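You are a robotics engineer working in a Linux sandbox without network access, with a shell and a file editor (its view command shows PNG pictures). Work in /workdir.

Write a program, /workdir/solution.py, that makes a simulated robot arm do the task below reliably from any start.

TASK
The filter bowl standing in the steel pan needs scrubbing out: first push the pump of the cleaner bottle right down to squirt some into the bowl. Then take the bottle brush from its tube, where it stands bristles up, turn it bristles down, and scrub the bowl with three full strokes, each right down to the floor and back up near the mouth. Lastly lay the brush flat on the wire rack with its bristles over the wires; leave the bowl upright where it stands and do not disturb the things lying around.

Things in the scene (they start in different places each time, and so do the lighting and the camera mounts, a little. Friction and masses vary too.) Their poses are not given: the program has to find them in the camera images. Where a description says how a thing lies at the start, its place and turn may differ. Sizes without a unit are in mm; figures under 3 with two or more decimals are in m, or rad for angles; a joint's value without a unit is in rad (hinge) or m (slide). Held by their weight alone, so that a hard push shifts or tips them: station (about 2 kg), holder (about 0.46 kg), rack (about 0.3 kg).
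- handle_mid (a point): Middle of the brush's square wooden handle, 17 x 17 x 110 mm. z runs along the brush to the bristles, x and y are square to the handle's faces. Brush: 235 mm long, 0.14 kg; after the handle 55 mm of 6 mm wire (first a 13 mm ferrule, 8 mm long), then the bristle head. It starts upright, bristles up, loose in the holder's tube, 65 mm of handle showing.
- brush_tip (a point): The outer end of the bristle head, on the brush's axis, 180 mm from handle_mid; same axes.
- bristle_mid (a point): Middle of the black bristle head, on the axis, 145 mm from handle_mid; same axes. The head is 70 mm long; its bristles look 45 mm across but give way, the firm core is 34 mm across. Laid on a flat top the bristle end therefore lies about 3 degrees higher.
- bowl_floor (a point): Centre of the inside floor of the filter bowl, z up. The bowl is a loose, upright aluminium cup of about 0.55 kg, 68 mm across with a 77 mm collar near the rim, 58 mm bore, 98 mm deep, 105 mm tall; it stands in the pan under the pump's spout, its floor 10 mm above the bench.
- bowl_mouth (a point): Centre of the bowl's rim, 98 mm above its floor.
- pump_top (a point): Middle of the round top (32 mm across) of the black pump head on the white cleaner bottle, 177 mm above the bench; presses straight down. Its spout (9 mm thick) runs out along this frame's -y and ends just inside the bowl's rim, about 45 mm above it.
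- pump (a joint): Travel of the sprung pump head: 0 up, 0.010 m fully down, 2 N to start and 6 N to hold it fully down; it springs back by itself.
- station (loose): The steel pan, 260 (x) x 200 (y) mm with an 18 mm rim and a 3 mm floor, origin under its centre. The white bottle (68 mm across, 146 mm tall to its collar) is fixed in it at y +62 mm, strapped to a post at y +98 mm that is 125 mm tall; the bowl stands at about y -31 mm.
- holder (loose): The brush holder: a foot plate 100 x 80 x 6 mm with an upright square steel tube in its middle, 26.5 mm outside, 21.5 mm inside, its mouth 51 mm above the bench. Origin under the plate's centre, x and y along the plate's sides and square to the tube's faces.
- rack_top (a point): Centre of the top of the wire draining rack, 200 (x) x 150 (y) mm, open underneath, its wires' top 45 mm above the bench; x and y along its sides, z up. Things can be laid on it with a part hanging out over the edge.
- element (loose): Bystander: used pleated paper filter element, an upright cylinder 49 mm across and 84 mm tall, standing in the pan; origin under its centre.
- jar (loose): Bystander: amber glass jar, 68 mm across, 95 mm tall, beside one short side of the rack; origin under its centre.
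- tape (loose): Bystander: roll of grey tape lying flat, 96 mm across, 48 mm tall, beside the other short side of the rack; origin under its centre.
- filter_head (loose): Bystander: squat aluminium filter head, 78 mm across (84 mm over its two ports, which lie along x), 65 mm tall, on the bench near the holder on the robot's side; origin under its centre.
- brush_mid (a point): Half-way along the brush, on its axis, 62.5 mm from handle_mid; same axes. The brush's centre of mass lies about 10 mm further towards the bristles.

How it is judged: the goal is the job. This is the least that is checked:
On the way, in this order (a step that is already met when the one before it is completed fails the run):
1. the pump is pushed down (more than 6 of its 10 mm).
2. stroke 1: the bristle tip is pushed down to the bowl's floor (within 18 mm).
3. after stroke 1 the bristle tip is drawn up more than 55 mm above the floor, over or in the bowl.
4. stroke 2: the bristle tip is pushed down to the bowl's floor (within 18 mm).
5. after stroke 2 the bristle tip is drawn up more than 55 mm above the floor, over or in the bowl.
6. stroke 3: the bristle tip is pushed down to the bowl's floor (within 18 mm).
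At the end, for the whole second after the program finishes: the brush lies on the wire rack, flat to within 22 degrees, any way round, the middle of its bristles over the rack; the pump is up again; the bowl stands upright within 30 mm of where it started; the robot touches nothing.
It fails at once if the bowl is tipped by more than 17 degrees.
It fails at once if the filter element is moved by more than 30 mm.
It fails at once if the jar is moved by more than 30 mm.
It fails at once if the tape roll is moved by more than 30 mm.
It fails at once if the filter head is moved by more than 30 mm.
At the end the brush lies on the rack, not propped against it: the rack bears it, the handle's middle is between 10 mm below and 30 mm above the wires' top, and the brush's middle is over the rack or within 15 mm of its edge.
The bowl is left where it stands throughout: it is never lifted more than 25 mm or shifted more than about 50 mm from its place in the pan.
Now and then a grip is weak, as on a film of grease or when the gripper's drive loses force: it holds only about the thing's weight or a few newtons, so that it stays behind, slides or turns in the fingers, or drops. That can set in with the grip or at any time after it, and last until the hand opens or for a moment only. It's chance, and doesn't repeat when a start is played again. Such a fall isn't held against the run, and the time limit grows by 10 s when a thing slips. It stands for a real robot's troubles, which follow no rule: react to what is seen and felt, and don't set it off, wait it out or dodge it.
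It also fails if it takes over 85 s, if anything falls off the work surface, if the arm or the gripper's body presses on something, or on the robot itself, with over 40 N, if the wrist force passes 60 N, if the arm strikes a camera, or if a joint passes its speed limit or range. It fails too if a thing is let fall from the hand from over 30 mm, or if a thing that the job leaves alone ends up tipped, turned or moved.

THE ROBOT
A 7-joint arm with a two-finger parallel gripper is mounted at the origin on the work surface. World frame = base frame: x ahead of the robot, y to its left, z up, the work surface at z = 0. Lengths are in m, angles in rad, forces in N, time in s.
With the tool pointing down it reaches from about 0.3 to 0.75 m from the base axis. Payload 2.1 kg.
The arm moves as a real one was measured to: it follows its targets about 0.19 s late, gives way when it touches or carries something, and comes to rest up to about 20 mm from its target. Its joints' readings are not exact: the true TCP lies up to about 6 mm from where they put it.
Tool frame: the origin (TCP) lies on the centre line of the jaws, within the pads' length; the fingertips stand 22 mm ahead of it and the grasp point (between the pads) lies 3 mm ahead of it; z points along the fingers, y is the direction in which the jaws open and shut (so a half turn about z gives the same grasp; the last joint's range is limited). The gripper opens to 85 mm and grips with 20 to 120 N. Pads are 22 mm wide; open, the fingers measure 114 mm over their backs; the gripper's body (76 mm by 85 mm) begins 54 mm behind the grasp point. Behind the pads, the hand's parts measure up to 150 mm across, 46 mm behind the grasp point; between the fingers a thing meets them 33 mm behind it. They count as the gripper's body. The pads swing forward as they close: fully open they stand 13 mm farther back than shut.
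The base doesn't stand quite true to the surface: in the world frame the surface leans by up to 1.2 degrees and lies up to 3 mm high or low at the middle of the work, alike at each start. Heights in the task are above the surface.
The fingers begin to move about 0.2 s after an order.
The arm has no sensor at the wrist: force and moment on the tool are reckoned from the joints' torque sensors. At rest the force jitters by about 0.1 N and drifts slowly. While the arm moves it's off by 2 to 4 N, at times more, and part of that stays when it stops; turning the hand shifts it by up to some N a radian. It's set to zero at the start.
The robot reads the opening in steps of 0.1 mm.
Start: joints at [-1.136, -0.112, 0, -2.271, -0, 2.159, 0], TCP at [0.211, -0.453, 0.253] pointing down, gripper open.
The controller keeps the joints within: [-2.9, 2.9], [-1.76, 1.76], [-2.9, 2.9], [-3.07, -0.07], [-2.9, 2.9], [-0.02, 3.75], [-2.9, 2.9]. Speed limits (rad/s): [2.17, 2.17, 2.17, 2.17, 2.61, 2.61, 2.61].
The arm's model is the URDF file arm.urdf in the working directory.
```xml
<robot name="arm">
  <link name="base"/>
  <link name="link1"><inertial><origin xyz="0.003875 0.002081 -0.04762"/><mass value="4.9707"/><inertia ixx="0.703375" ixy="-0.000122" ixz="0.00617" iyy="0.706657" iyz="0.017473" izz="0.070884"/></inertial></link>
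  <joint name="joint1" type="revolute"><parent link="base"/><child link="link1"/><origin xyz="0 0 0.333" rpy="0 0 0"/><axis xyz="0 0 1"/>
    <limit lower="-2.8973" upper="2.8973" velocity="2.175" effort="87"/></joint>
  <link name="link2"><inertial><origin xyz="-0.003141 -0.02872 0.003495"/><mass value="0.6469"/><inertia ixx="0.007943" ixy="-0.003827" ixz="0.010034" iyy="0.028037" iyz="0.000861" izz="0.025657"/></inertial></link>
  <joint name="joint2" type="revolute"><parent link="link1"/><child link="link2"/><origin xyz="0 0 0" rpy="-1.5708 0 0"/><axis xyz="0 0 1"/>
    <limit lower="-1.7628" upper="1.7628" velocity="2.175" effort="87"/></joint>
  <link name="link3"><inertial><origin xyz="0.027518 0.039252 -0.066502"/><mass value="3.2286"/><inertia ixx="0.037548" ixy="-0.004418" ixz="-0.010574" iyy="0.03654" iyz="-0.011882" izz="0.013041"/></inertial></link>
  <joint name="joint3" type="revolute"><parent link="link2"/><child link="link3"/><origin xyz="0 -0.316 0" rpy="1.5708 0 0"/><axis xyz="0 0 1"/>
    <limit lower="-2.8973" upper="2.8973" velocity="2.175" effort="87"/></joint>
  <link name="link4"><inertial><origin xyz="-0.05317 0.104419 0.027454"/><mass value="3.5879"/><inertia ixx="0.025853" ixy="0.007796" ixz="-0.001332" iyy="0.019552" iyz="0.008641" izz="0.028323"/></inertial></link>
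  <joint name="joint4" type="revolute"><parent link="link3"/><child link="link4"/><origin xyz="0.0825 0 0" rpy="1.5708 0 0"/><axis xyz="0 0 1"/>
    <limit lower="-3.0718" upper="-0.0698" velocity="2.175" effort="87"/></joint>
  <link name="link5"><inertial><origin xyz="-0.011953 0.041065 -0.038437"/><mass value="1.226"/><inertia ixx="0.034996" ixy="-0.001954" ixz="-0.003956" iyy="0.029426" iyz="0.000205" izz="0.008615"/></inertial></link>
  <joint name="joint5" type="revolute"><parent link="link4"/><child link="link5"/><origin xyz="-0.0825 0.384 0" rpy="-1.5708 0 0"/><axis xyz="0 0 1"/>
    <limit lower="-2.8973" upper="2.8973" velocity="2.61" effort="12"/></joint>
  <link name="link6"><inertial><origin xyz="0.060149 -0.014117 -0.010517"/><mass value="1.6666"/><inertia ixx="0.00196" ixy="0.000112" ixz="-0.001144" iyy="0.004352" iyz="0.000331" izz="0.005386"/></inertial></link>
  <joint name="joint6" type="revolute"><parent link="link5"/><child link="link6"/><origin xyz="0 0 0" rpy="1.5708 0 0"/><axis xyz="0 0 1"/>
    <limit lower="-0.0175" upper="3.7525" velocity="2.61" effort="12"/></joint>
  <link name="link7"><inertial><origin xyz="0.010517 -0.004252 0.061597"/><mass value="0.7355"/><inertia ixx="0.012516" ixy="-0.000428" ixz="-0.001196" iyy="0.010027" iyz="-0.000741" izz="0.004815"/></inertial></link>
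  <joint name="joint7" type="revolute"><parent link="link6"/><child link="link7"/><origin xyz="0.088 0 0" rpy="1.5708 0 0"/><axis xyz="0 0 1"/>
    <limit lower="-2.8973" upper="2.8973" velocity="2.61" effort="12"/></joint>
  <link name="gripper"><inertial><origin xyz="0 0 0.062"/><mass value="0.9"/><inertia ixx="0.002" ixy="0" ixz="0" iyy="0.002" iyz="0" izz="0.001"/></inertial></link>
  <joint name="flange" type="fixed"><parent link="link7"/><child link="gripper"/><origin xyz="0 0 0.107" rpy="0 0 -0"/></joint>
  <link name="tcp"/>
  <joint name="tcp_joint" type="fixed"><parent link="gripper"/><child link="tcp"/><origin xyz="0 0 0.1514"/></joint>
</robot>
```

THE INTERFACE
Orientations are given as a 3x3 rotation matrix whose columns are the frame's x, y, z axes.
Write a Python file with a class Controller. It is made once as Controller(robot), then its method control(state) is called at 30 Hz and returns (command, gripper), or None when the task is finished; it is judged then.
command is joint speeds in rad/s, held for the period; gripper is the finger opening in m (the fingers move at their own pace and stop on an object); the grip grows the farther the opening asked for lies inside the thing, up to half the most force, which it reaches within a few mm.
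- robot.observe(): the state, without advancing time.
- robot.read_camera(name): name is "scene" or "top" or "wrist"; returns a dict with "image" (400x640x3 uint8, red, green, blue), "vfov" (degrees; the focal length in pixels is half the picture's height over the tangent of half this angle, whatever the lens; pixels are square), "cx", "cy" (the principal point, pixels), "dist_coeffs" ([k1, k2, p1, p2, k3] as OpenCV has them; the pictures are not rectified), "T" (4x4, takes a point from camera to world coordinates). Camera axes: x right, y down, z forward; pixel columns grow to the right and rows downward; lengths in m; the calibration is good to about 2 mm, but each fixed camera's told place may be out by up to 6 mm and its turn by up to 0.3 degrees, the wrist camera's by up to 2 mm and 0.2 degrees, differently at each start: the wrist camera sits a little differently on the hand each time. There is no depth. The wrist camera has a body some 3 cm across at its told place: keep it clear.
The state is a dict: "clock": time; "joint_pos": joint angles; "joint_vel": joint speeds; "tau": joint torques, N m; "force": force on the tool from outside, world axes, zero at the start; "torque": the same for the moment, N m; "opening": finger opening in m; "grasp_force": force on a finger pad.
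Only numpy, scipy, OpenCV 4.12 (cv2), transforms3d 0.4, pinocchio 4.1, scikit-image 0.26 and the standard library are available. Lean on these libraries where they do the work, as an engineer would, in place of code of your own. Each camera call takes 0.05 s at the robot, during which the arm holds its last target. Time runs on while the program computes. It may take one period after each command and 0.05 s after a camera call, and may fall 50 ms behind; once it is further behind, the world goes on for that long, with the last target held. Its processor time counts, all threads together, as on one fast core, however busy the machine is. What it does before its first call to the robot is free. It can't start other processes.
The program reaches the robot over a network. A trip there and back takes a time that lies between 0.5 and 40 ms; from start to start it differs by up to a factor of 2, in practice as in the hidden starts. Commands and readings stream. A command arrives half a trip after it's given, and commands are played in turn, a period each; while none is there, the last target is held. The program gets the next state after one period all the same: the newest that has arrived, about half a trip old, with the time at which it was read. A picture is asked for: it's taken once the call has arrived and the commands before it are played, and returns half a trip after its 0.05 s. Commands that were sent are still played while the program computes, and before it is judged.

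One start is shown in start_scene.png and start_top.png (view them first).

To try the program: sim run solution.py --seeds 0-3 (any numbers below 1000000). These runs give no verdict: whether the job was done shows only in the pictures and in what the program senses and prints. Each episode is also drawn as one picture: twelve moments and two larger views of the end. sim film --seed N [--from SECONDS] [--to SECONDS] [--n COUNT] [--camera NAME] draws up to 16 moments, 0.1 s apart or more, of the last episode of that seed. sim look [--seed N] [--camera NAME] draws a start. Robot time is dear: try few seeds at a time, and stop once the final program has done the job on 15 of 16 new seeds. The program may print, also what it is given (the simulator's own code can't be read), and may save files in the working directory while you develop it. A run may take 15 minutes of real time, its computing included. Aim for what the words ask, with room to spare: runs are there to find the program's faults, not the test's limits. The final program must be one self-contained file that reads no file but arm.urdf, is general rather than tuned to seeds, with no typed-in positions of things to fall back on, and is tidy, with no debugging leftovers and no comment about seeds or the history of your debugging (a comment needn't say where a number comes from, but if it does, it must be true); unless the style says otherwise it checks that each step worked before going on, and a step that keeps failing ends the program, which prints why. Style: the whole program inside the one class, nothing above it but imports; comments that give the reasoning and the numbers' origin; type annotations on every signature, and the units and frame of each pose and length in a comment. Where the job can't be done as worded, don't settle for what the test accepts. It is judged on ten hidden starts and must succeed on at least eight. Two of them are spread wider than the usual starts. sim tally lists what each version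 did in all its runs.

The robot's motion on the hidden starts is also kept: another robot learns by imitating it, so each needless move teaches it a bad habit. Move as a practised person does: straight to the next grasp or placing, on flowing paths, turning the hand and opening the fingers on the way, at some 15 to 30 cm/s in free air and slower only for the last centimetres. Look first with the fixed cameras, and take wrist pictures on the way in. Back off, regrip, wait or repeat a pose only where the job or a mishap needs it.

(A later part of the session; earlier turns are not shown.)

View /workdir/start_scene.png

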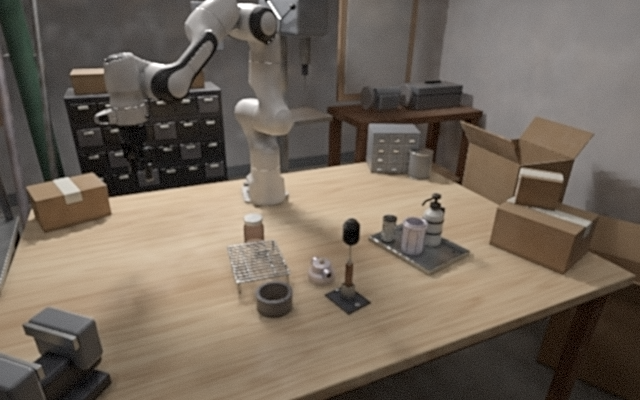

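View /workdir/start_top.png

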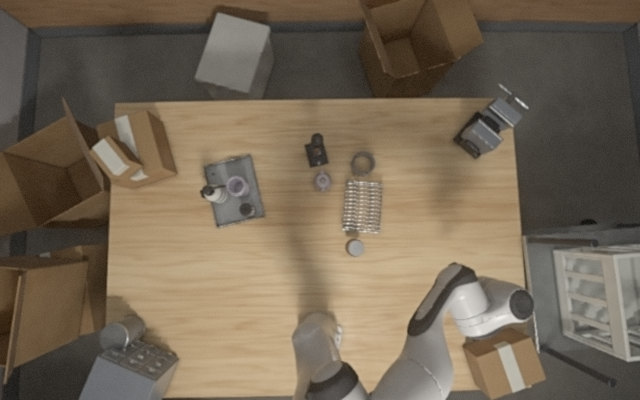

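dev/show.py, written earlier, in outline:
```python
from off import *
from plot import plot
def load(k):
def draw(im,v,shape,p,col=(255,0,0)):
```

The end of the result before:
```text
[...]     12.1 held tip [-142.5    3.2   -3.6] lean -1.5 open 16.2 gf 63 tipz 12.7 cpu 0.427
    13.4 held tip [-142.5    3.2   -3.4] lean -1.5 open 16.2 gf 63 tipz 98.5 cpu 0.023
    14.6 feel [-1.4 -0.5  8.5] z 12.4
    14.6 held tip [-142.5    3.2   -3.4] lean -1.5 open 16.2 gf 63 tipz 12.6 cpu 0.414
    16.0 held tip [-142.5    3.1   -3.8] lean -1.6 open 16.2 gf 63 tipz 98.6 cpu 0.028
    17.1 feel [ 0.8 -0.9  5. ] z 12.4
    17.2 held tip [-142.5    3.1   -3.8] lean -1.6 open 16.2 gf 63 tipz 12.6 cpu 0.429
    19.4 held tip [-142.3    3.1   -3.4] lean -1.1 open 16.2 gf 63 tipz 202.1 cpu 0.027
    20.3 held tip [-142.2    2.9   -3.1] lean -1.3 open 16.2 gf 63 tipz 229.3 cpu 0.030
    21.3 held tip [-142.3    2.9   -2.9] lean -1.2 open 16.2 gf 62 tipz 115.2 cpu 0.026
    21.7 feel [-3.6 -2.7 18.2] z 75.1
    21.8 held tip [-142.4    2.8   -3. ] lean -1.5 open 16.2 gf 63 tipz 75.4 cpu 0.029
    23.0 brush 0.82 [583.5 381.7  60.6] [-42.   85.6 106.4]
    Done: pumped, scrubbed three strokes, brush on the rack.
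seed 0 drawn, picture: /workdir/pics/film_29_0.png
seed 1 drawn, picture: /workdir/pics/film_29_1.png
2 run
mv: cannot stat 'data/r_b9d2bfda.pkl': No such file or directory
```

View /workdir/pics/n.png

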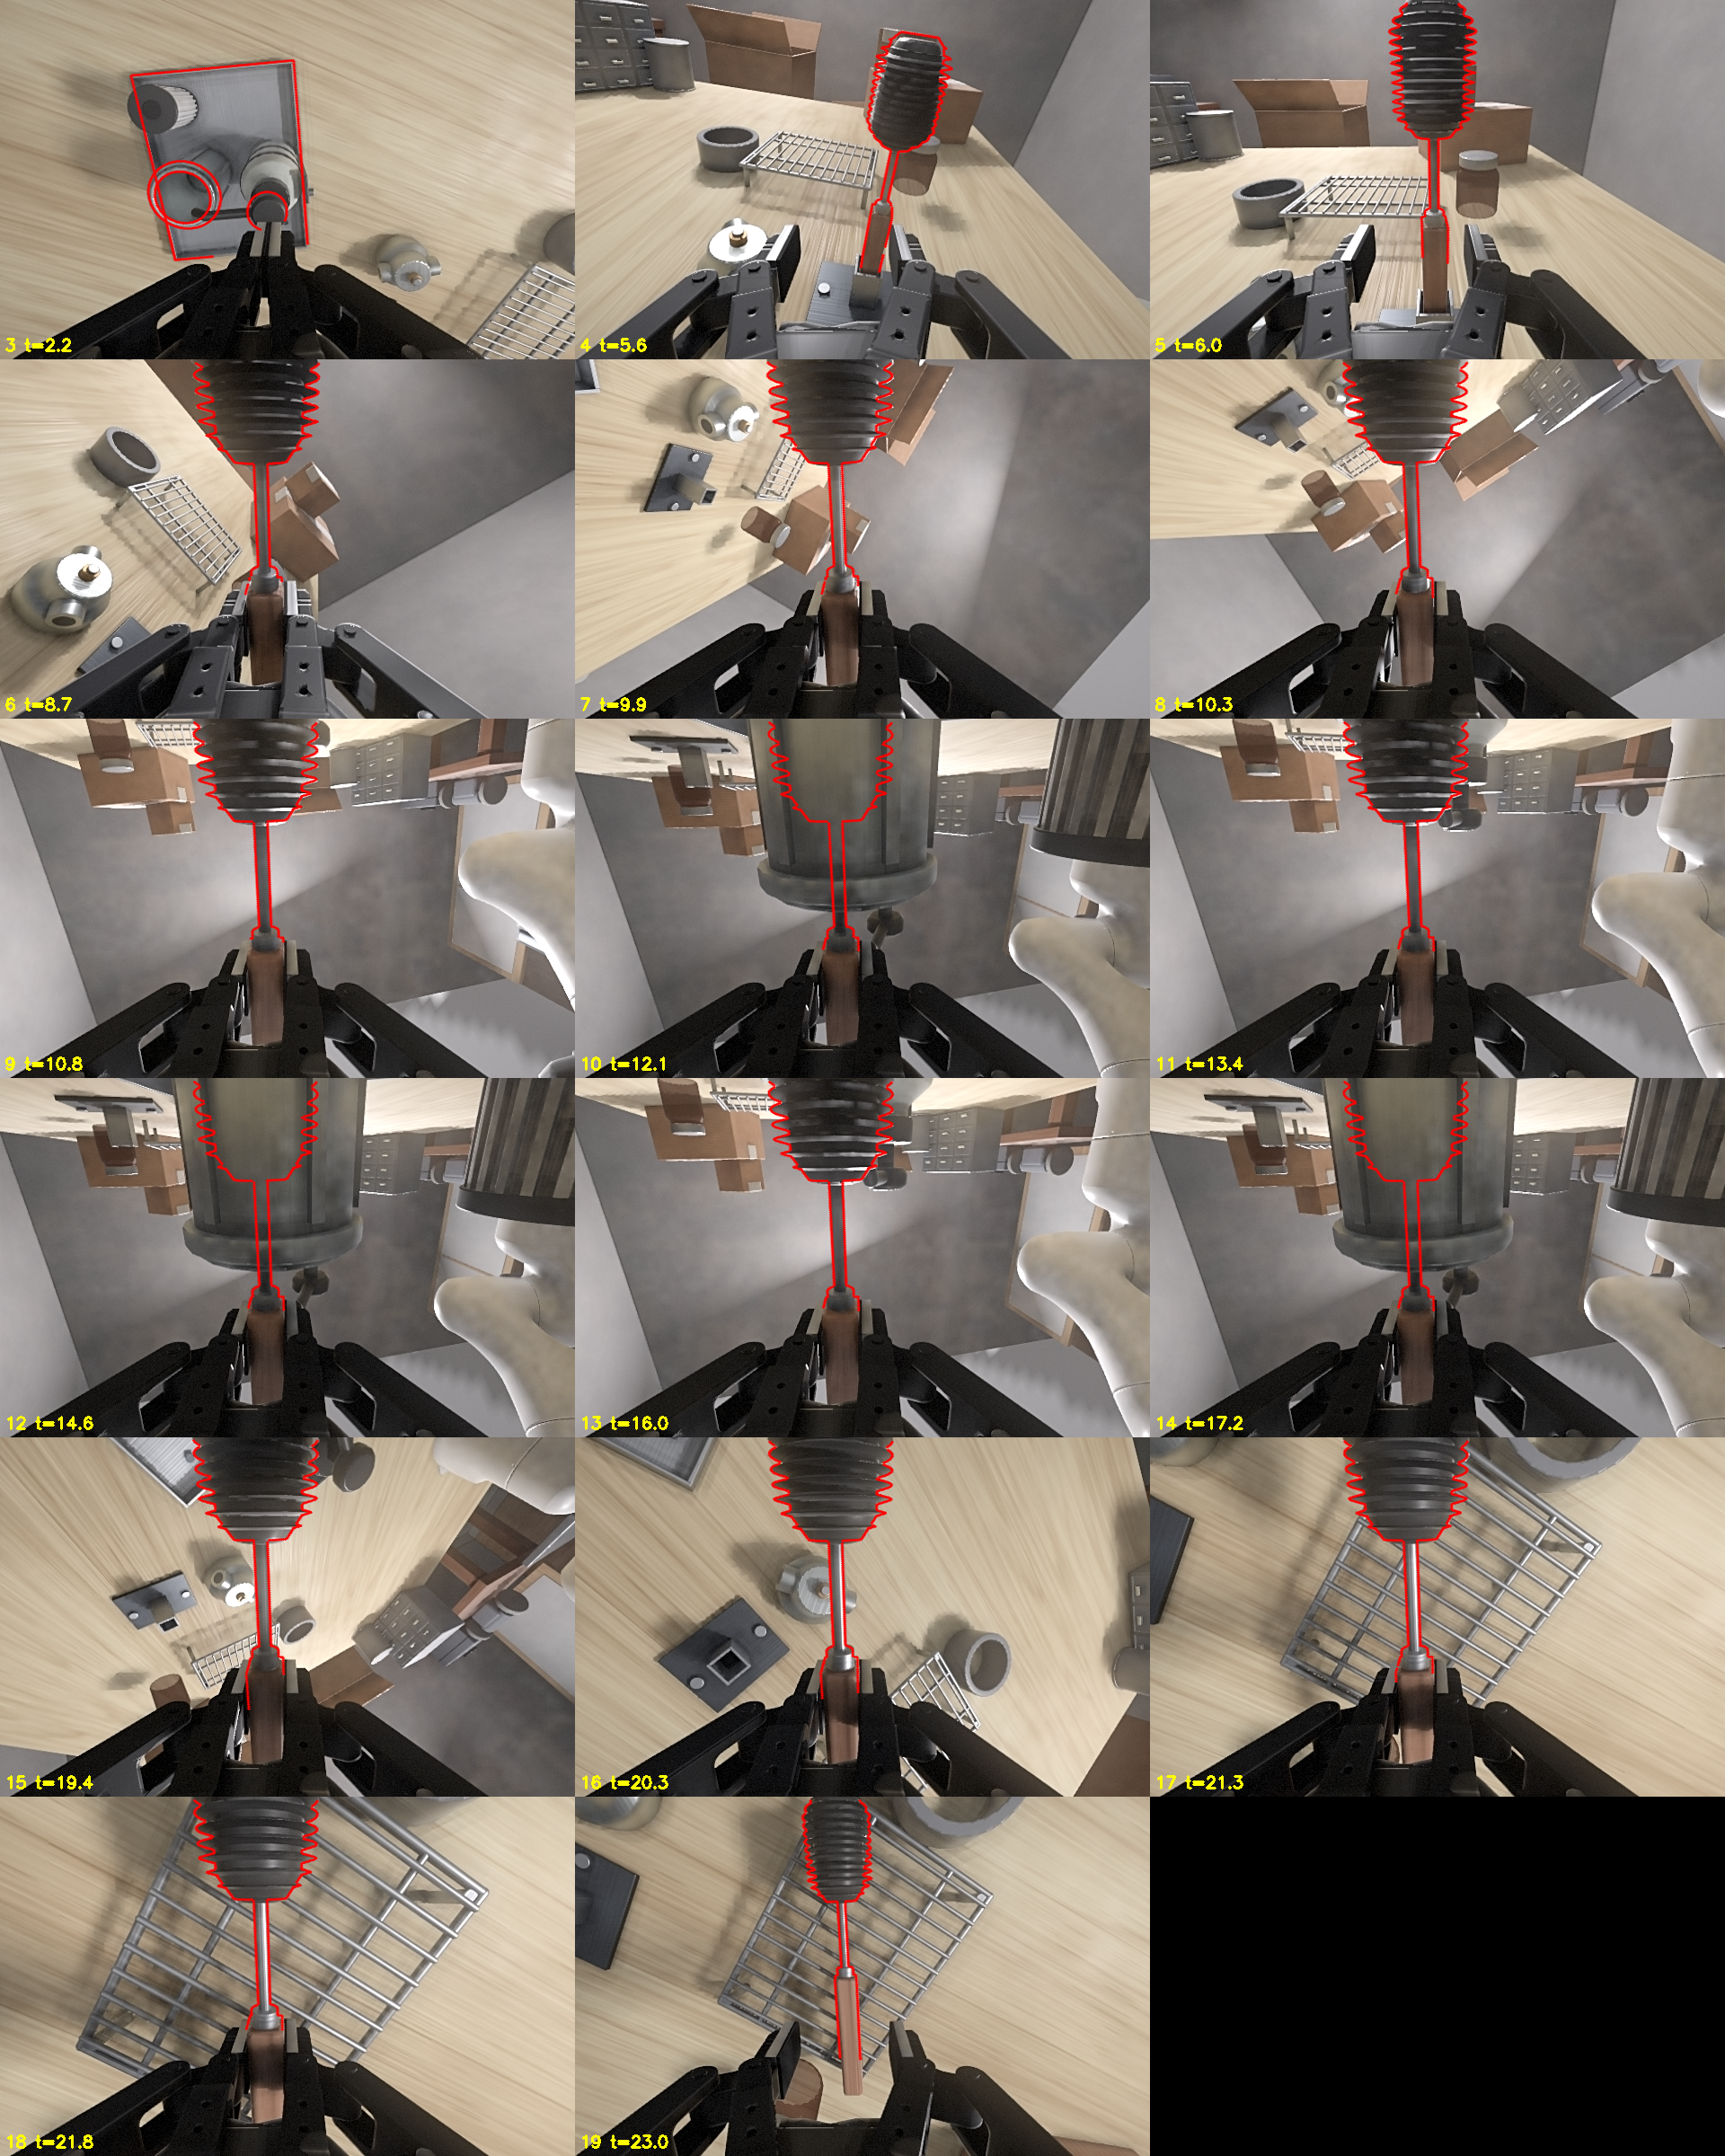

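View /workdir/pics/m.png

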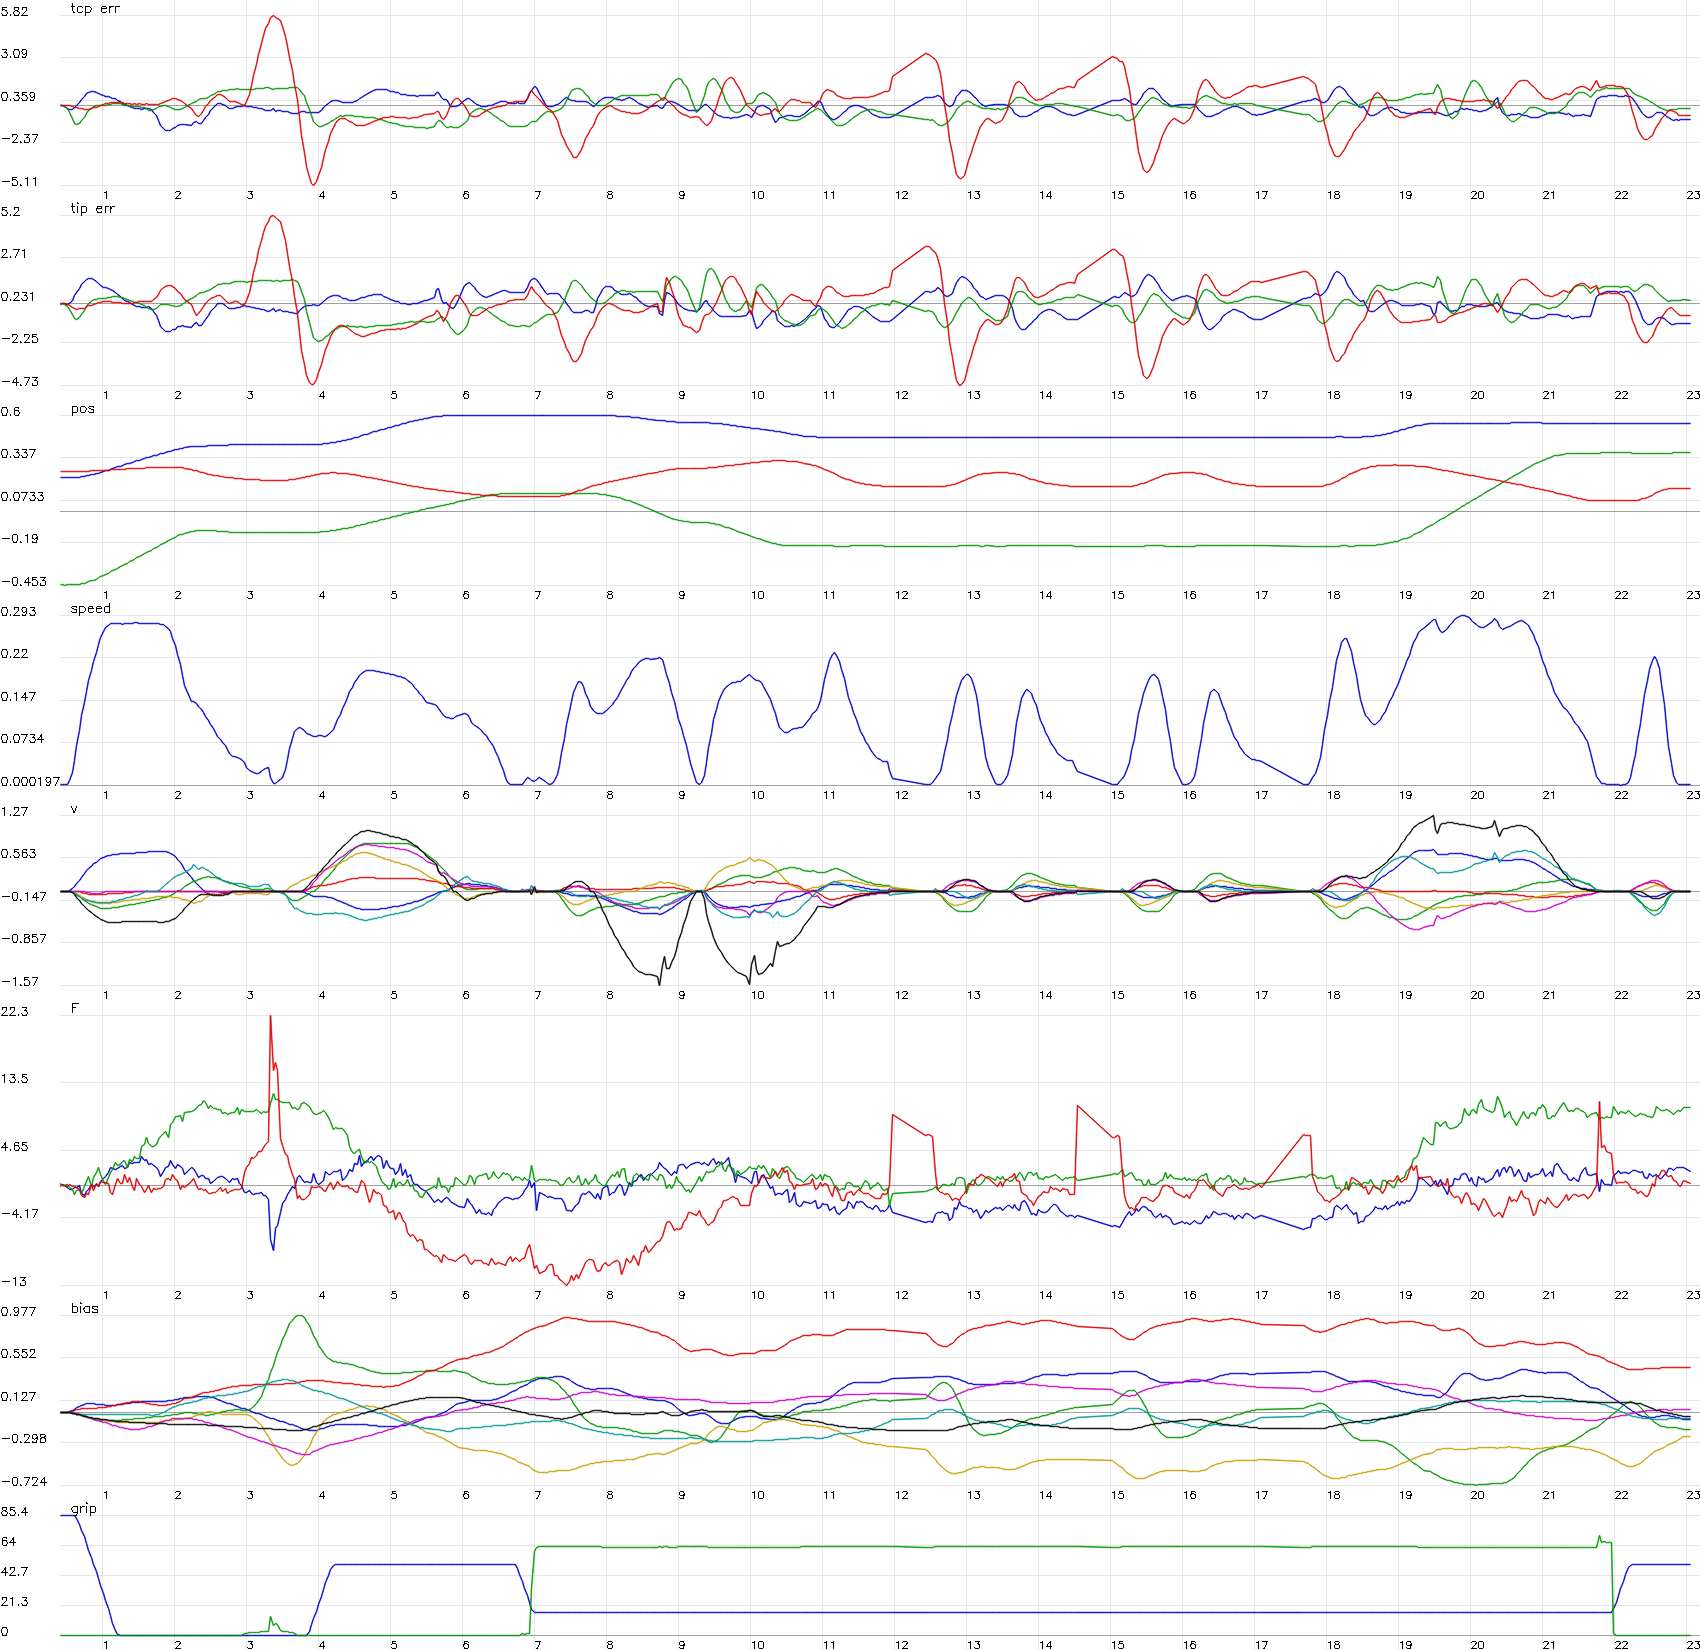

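```bash
cd /workdir; sim film --seed 1 --from 6.5 --to 7.6 --n 12 --camera wrist; cat > dev/t5.py <<'E'
from show import *
L,V,F=load(1);I=[]
for k in (4,5):
    p=[f for f in F if f[0]==[k]][0][3]
    for i in range(4):
        im=V[k]['image'].copy()
        if i in(0,3):
            im=cv2.resize(im[:300,240:400],None,fx=3,fy=3,interpolation=2)
            for u in c._project(V[k],c._apply(p,c._outline(V[k],'brush in tube',p)[0])): cv2.circle(im,tuple(((u-(240,0))*3+1).round().astype(int)),1,(255,0,0),-1)
            I.append(im)
        p,s=c._fit_brush(V[k],'brush in tube',p,(.005,.005,.003,.02,.02,.05));print(k,p[:3,3]*1e3,p[:3,2]*57,s.mean())
for l in L:
    if 6.5<l[0]['clock']<7.3: h=np.linalg.inv(l[3])@p;print(round(l[0]['clock'],2),(h@[0,0,.039,1])[:3]*1e3,(h@[0,0,.18,1])[:3]*1e3,l[0]['opening'],l[0]['force'])
tile(I,4)
E
python dev/t5.py; cp pics/$(ls -t pics | grep film | head -1) pics/m.png
```

View /workdir/pics/n.png

View /workdir/pics/m.png

```text
picture: /workdir/pics/part_0_1.png
4 [610.79 112.23  55.54] [-1.    1.24 56.98] 0.760752688172043
4 [610.92 112.69  55.56] [-1.06  1.   56.98] 0.7533512064343163
4 [610.99 113.59  55.69] [-1.1   0.52 56.99] 0.7513661202185792
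4 [610.84 112.38  55.51] [-0.97  1.25 56.98] 0.7547683923705722
5 [609.07 111.44  56.94] [-0.95  1.08 56.98] 0.8957055214723927
5 [609.07 111.12  56.94] [-0.95  1.18 56.98] 0.8977505112474438
5 [609.08 111.31  56.94] [-0.95  1.11 56.98] 0.8950617283950617
5 [609.07 111.14  56.94] [-0.95  1.17 56.98] 0.8997955010224948
6.53 [ 1.33 -9.44  0.73] [-139.52   -9.03   -5.85] 0.049980000000000004 [ -2.12   1.22 -10.15]
6.57 [ 1.   -9.49 -0.27] [-139.85   -8.98   -6.87] 0.049980000000000004 [ -1.75   1.75 -10.25]
6.6 [ 0.79 -9.56 -0.9 ] [-140.05   -9.01   -7.53] 0.049980000000000004 [ -1.58   1.5  -10.39]
6.63 [ 0.77 -9.61 -1.17] [-140.07   -9.06   -7.82] 0.049980000000000004 [-1.49  1.56 -9.73]
6.67 [ 0.78 -9.64 -1.22] [-140.06   -9.08   -7.87] 0.049980000000000004 [-1.63  1.16 -9.26]
6.7 [ 0.76 -9.65 -1.24] [-140.08   -9.09   -7.89] 0.049980000000000004 [-1.84  0.71 -9.95]
6.73 [ 0.79 -9.64 -1.24] [-140.05   -9.09   -7.88] 0.049980000000000004 [-1.68  1.17 -9.46]
6.77 [ 0.79 -9.64 -1.26] [-140.05   -9.08   -7.9 ] 0.047565 [-1.69  1.05 -9.71]
6.8 [ 0.78 -9.65 -1.26] [-140.06   -9.09   -7.9 ] 0.042945000000000004 [-1.61  1.03 -9.95]
6.83 [ 0.8  -9.65 -1.28] [-140.04   -9.09   -7.92] 0.03801 [-1.2   0.69 -9.58]
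6.87 [ 0.79 -9.65 -1.3 ] [-140.05   -9.09   -7.93] 0.03297 [-0.62  1.02 -9.51]
6.9 [ 1.02 -9.38 -1.34] [-139.82   -8.82   -7.88] 0.028035 [-0.17  0.68 -8.22]
6.93 [ 1.33 -9.05 -1.44] [-139.53   -8.51   -7.86] 0.022995 [ 0.66  0.98 -7.74]
6.97 [ 1.55 -8.86 -1.58] [-139.31   -8.37   -7.9 ] 0.01827 [-0.22  2.6  -8.85]
7.0 [ 1.31 -8.56 -1.56] [-139.54   -8.33   -8.06] 0.01617 [  0.37   0.67 -10.78]
7.03 [ 1.15 -8.66 -1.59] [-139.7    -8.38   -8.1 ] 0.01617 [ -3.29   0.5  -10.44]
7.07 [ 0.97 -9.04 -1.8 ] [-139.88   -8.65   -8.27] 0.01617 [ -0.93   0.85 -11.5 ]
7.15 [ 0.53 -9.79 -2.14] [-140.33   -9.15   -8.54] 0.01617 [ -1.35   0.8  -11.1 ]
7.18 [ 0.46 -9.92 -2.22] [-140.39   -9.25   -8.6 ] 0.01617 [ -1.51   0.72 -10.53]
7.22 [ 0.45 -9.91 -2.22] [-140.4    -9.23   -8.6 ] 0.01617 [ -1.39   0.81 -10.28]
7.25 [ 0.46 -9.91 -2.19] [-140.39   -9.24   -8.58] 0.01617 [ -1.51   0.68 -10.3 ]
7.28 [ 0.62 -9.86 -2.24] [-140.24   -9.23   -8.63] 0.01617 [ -1.7    0.68 -11.75]
```

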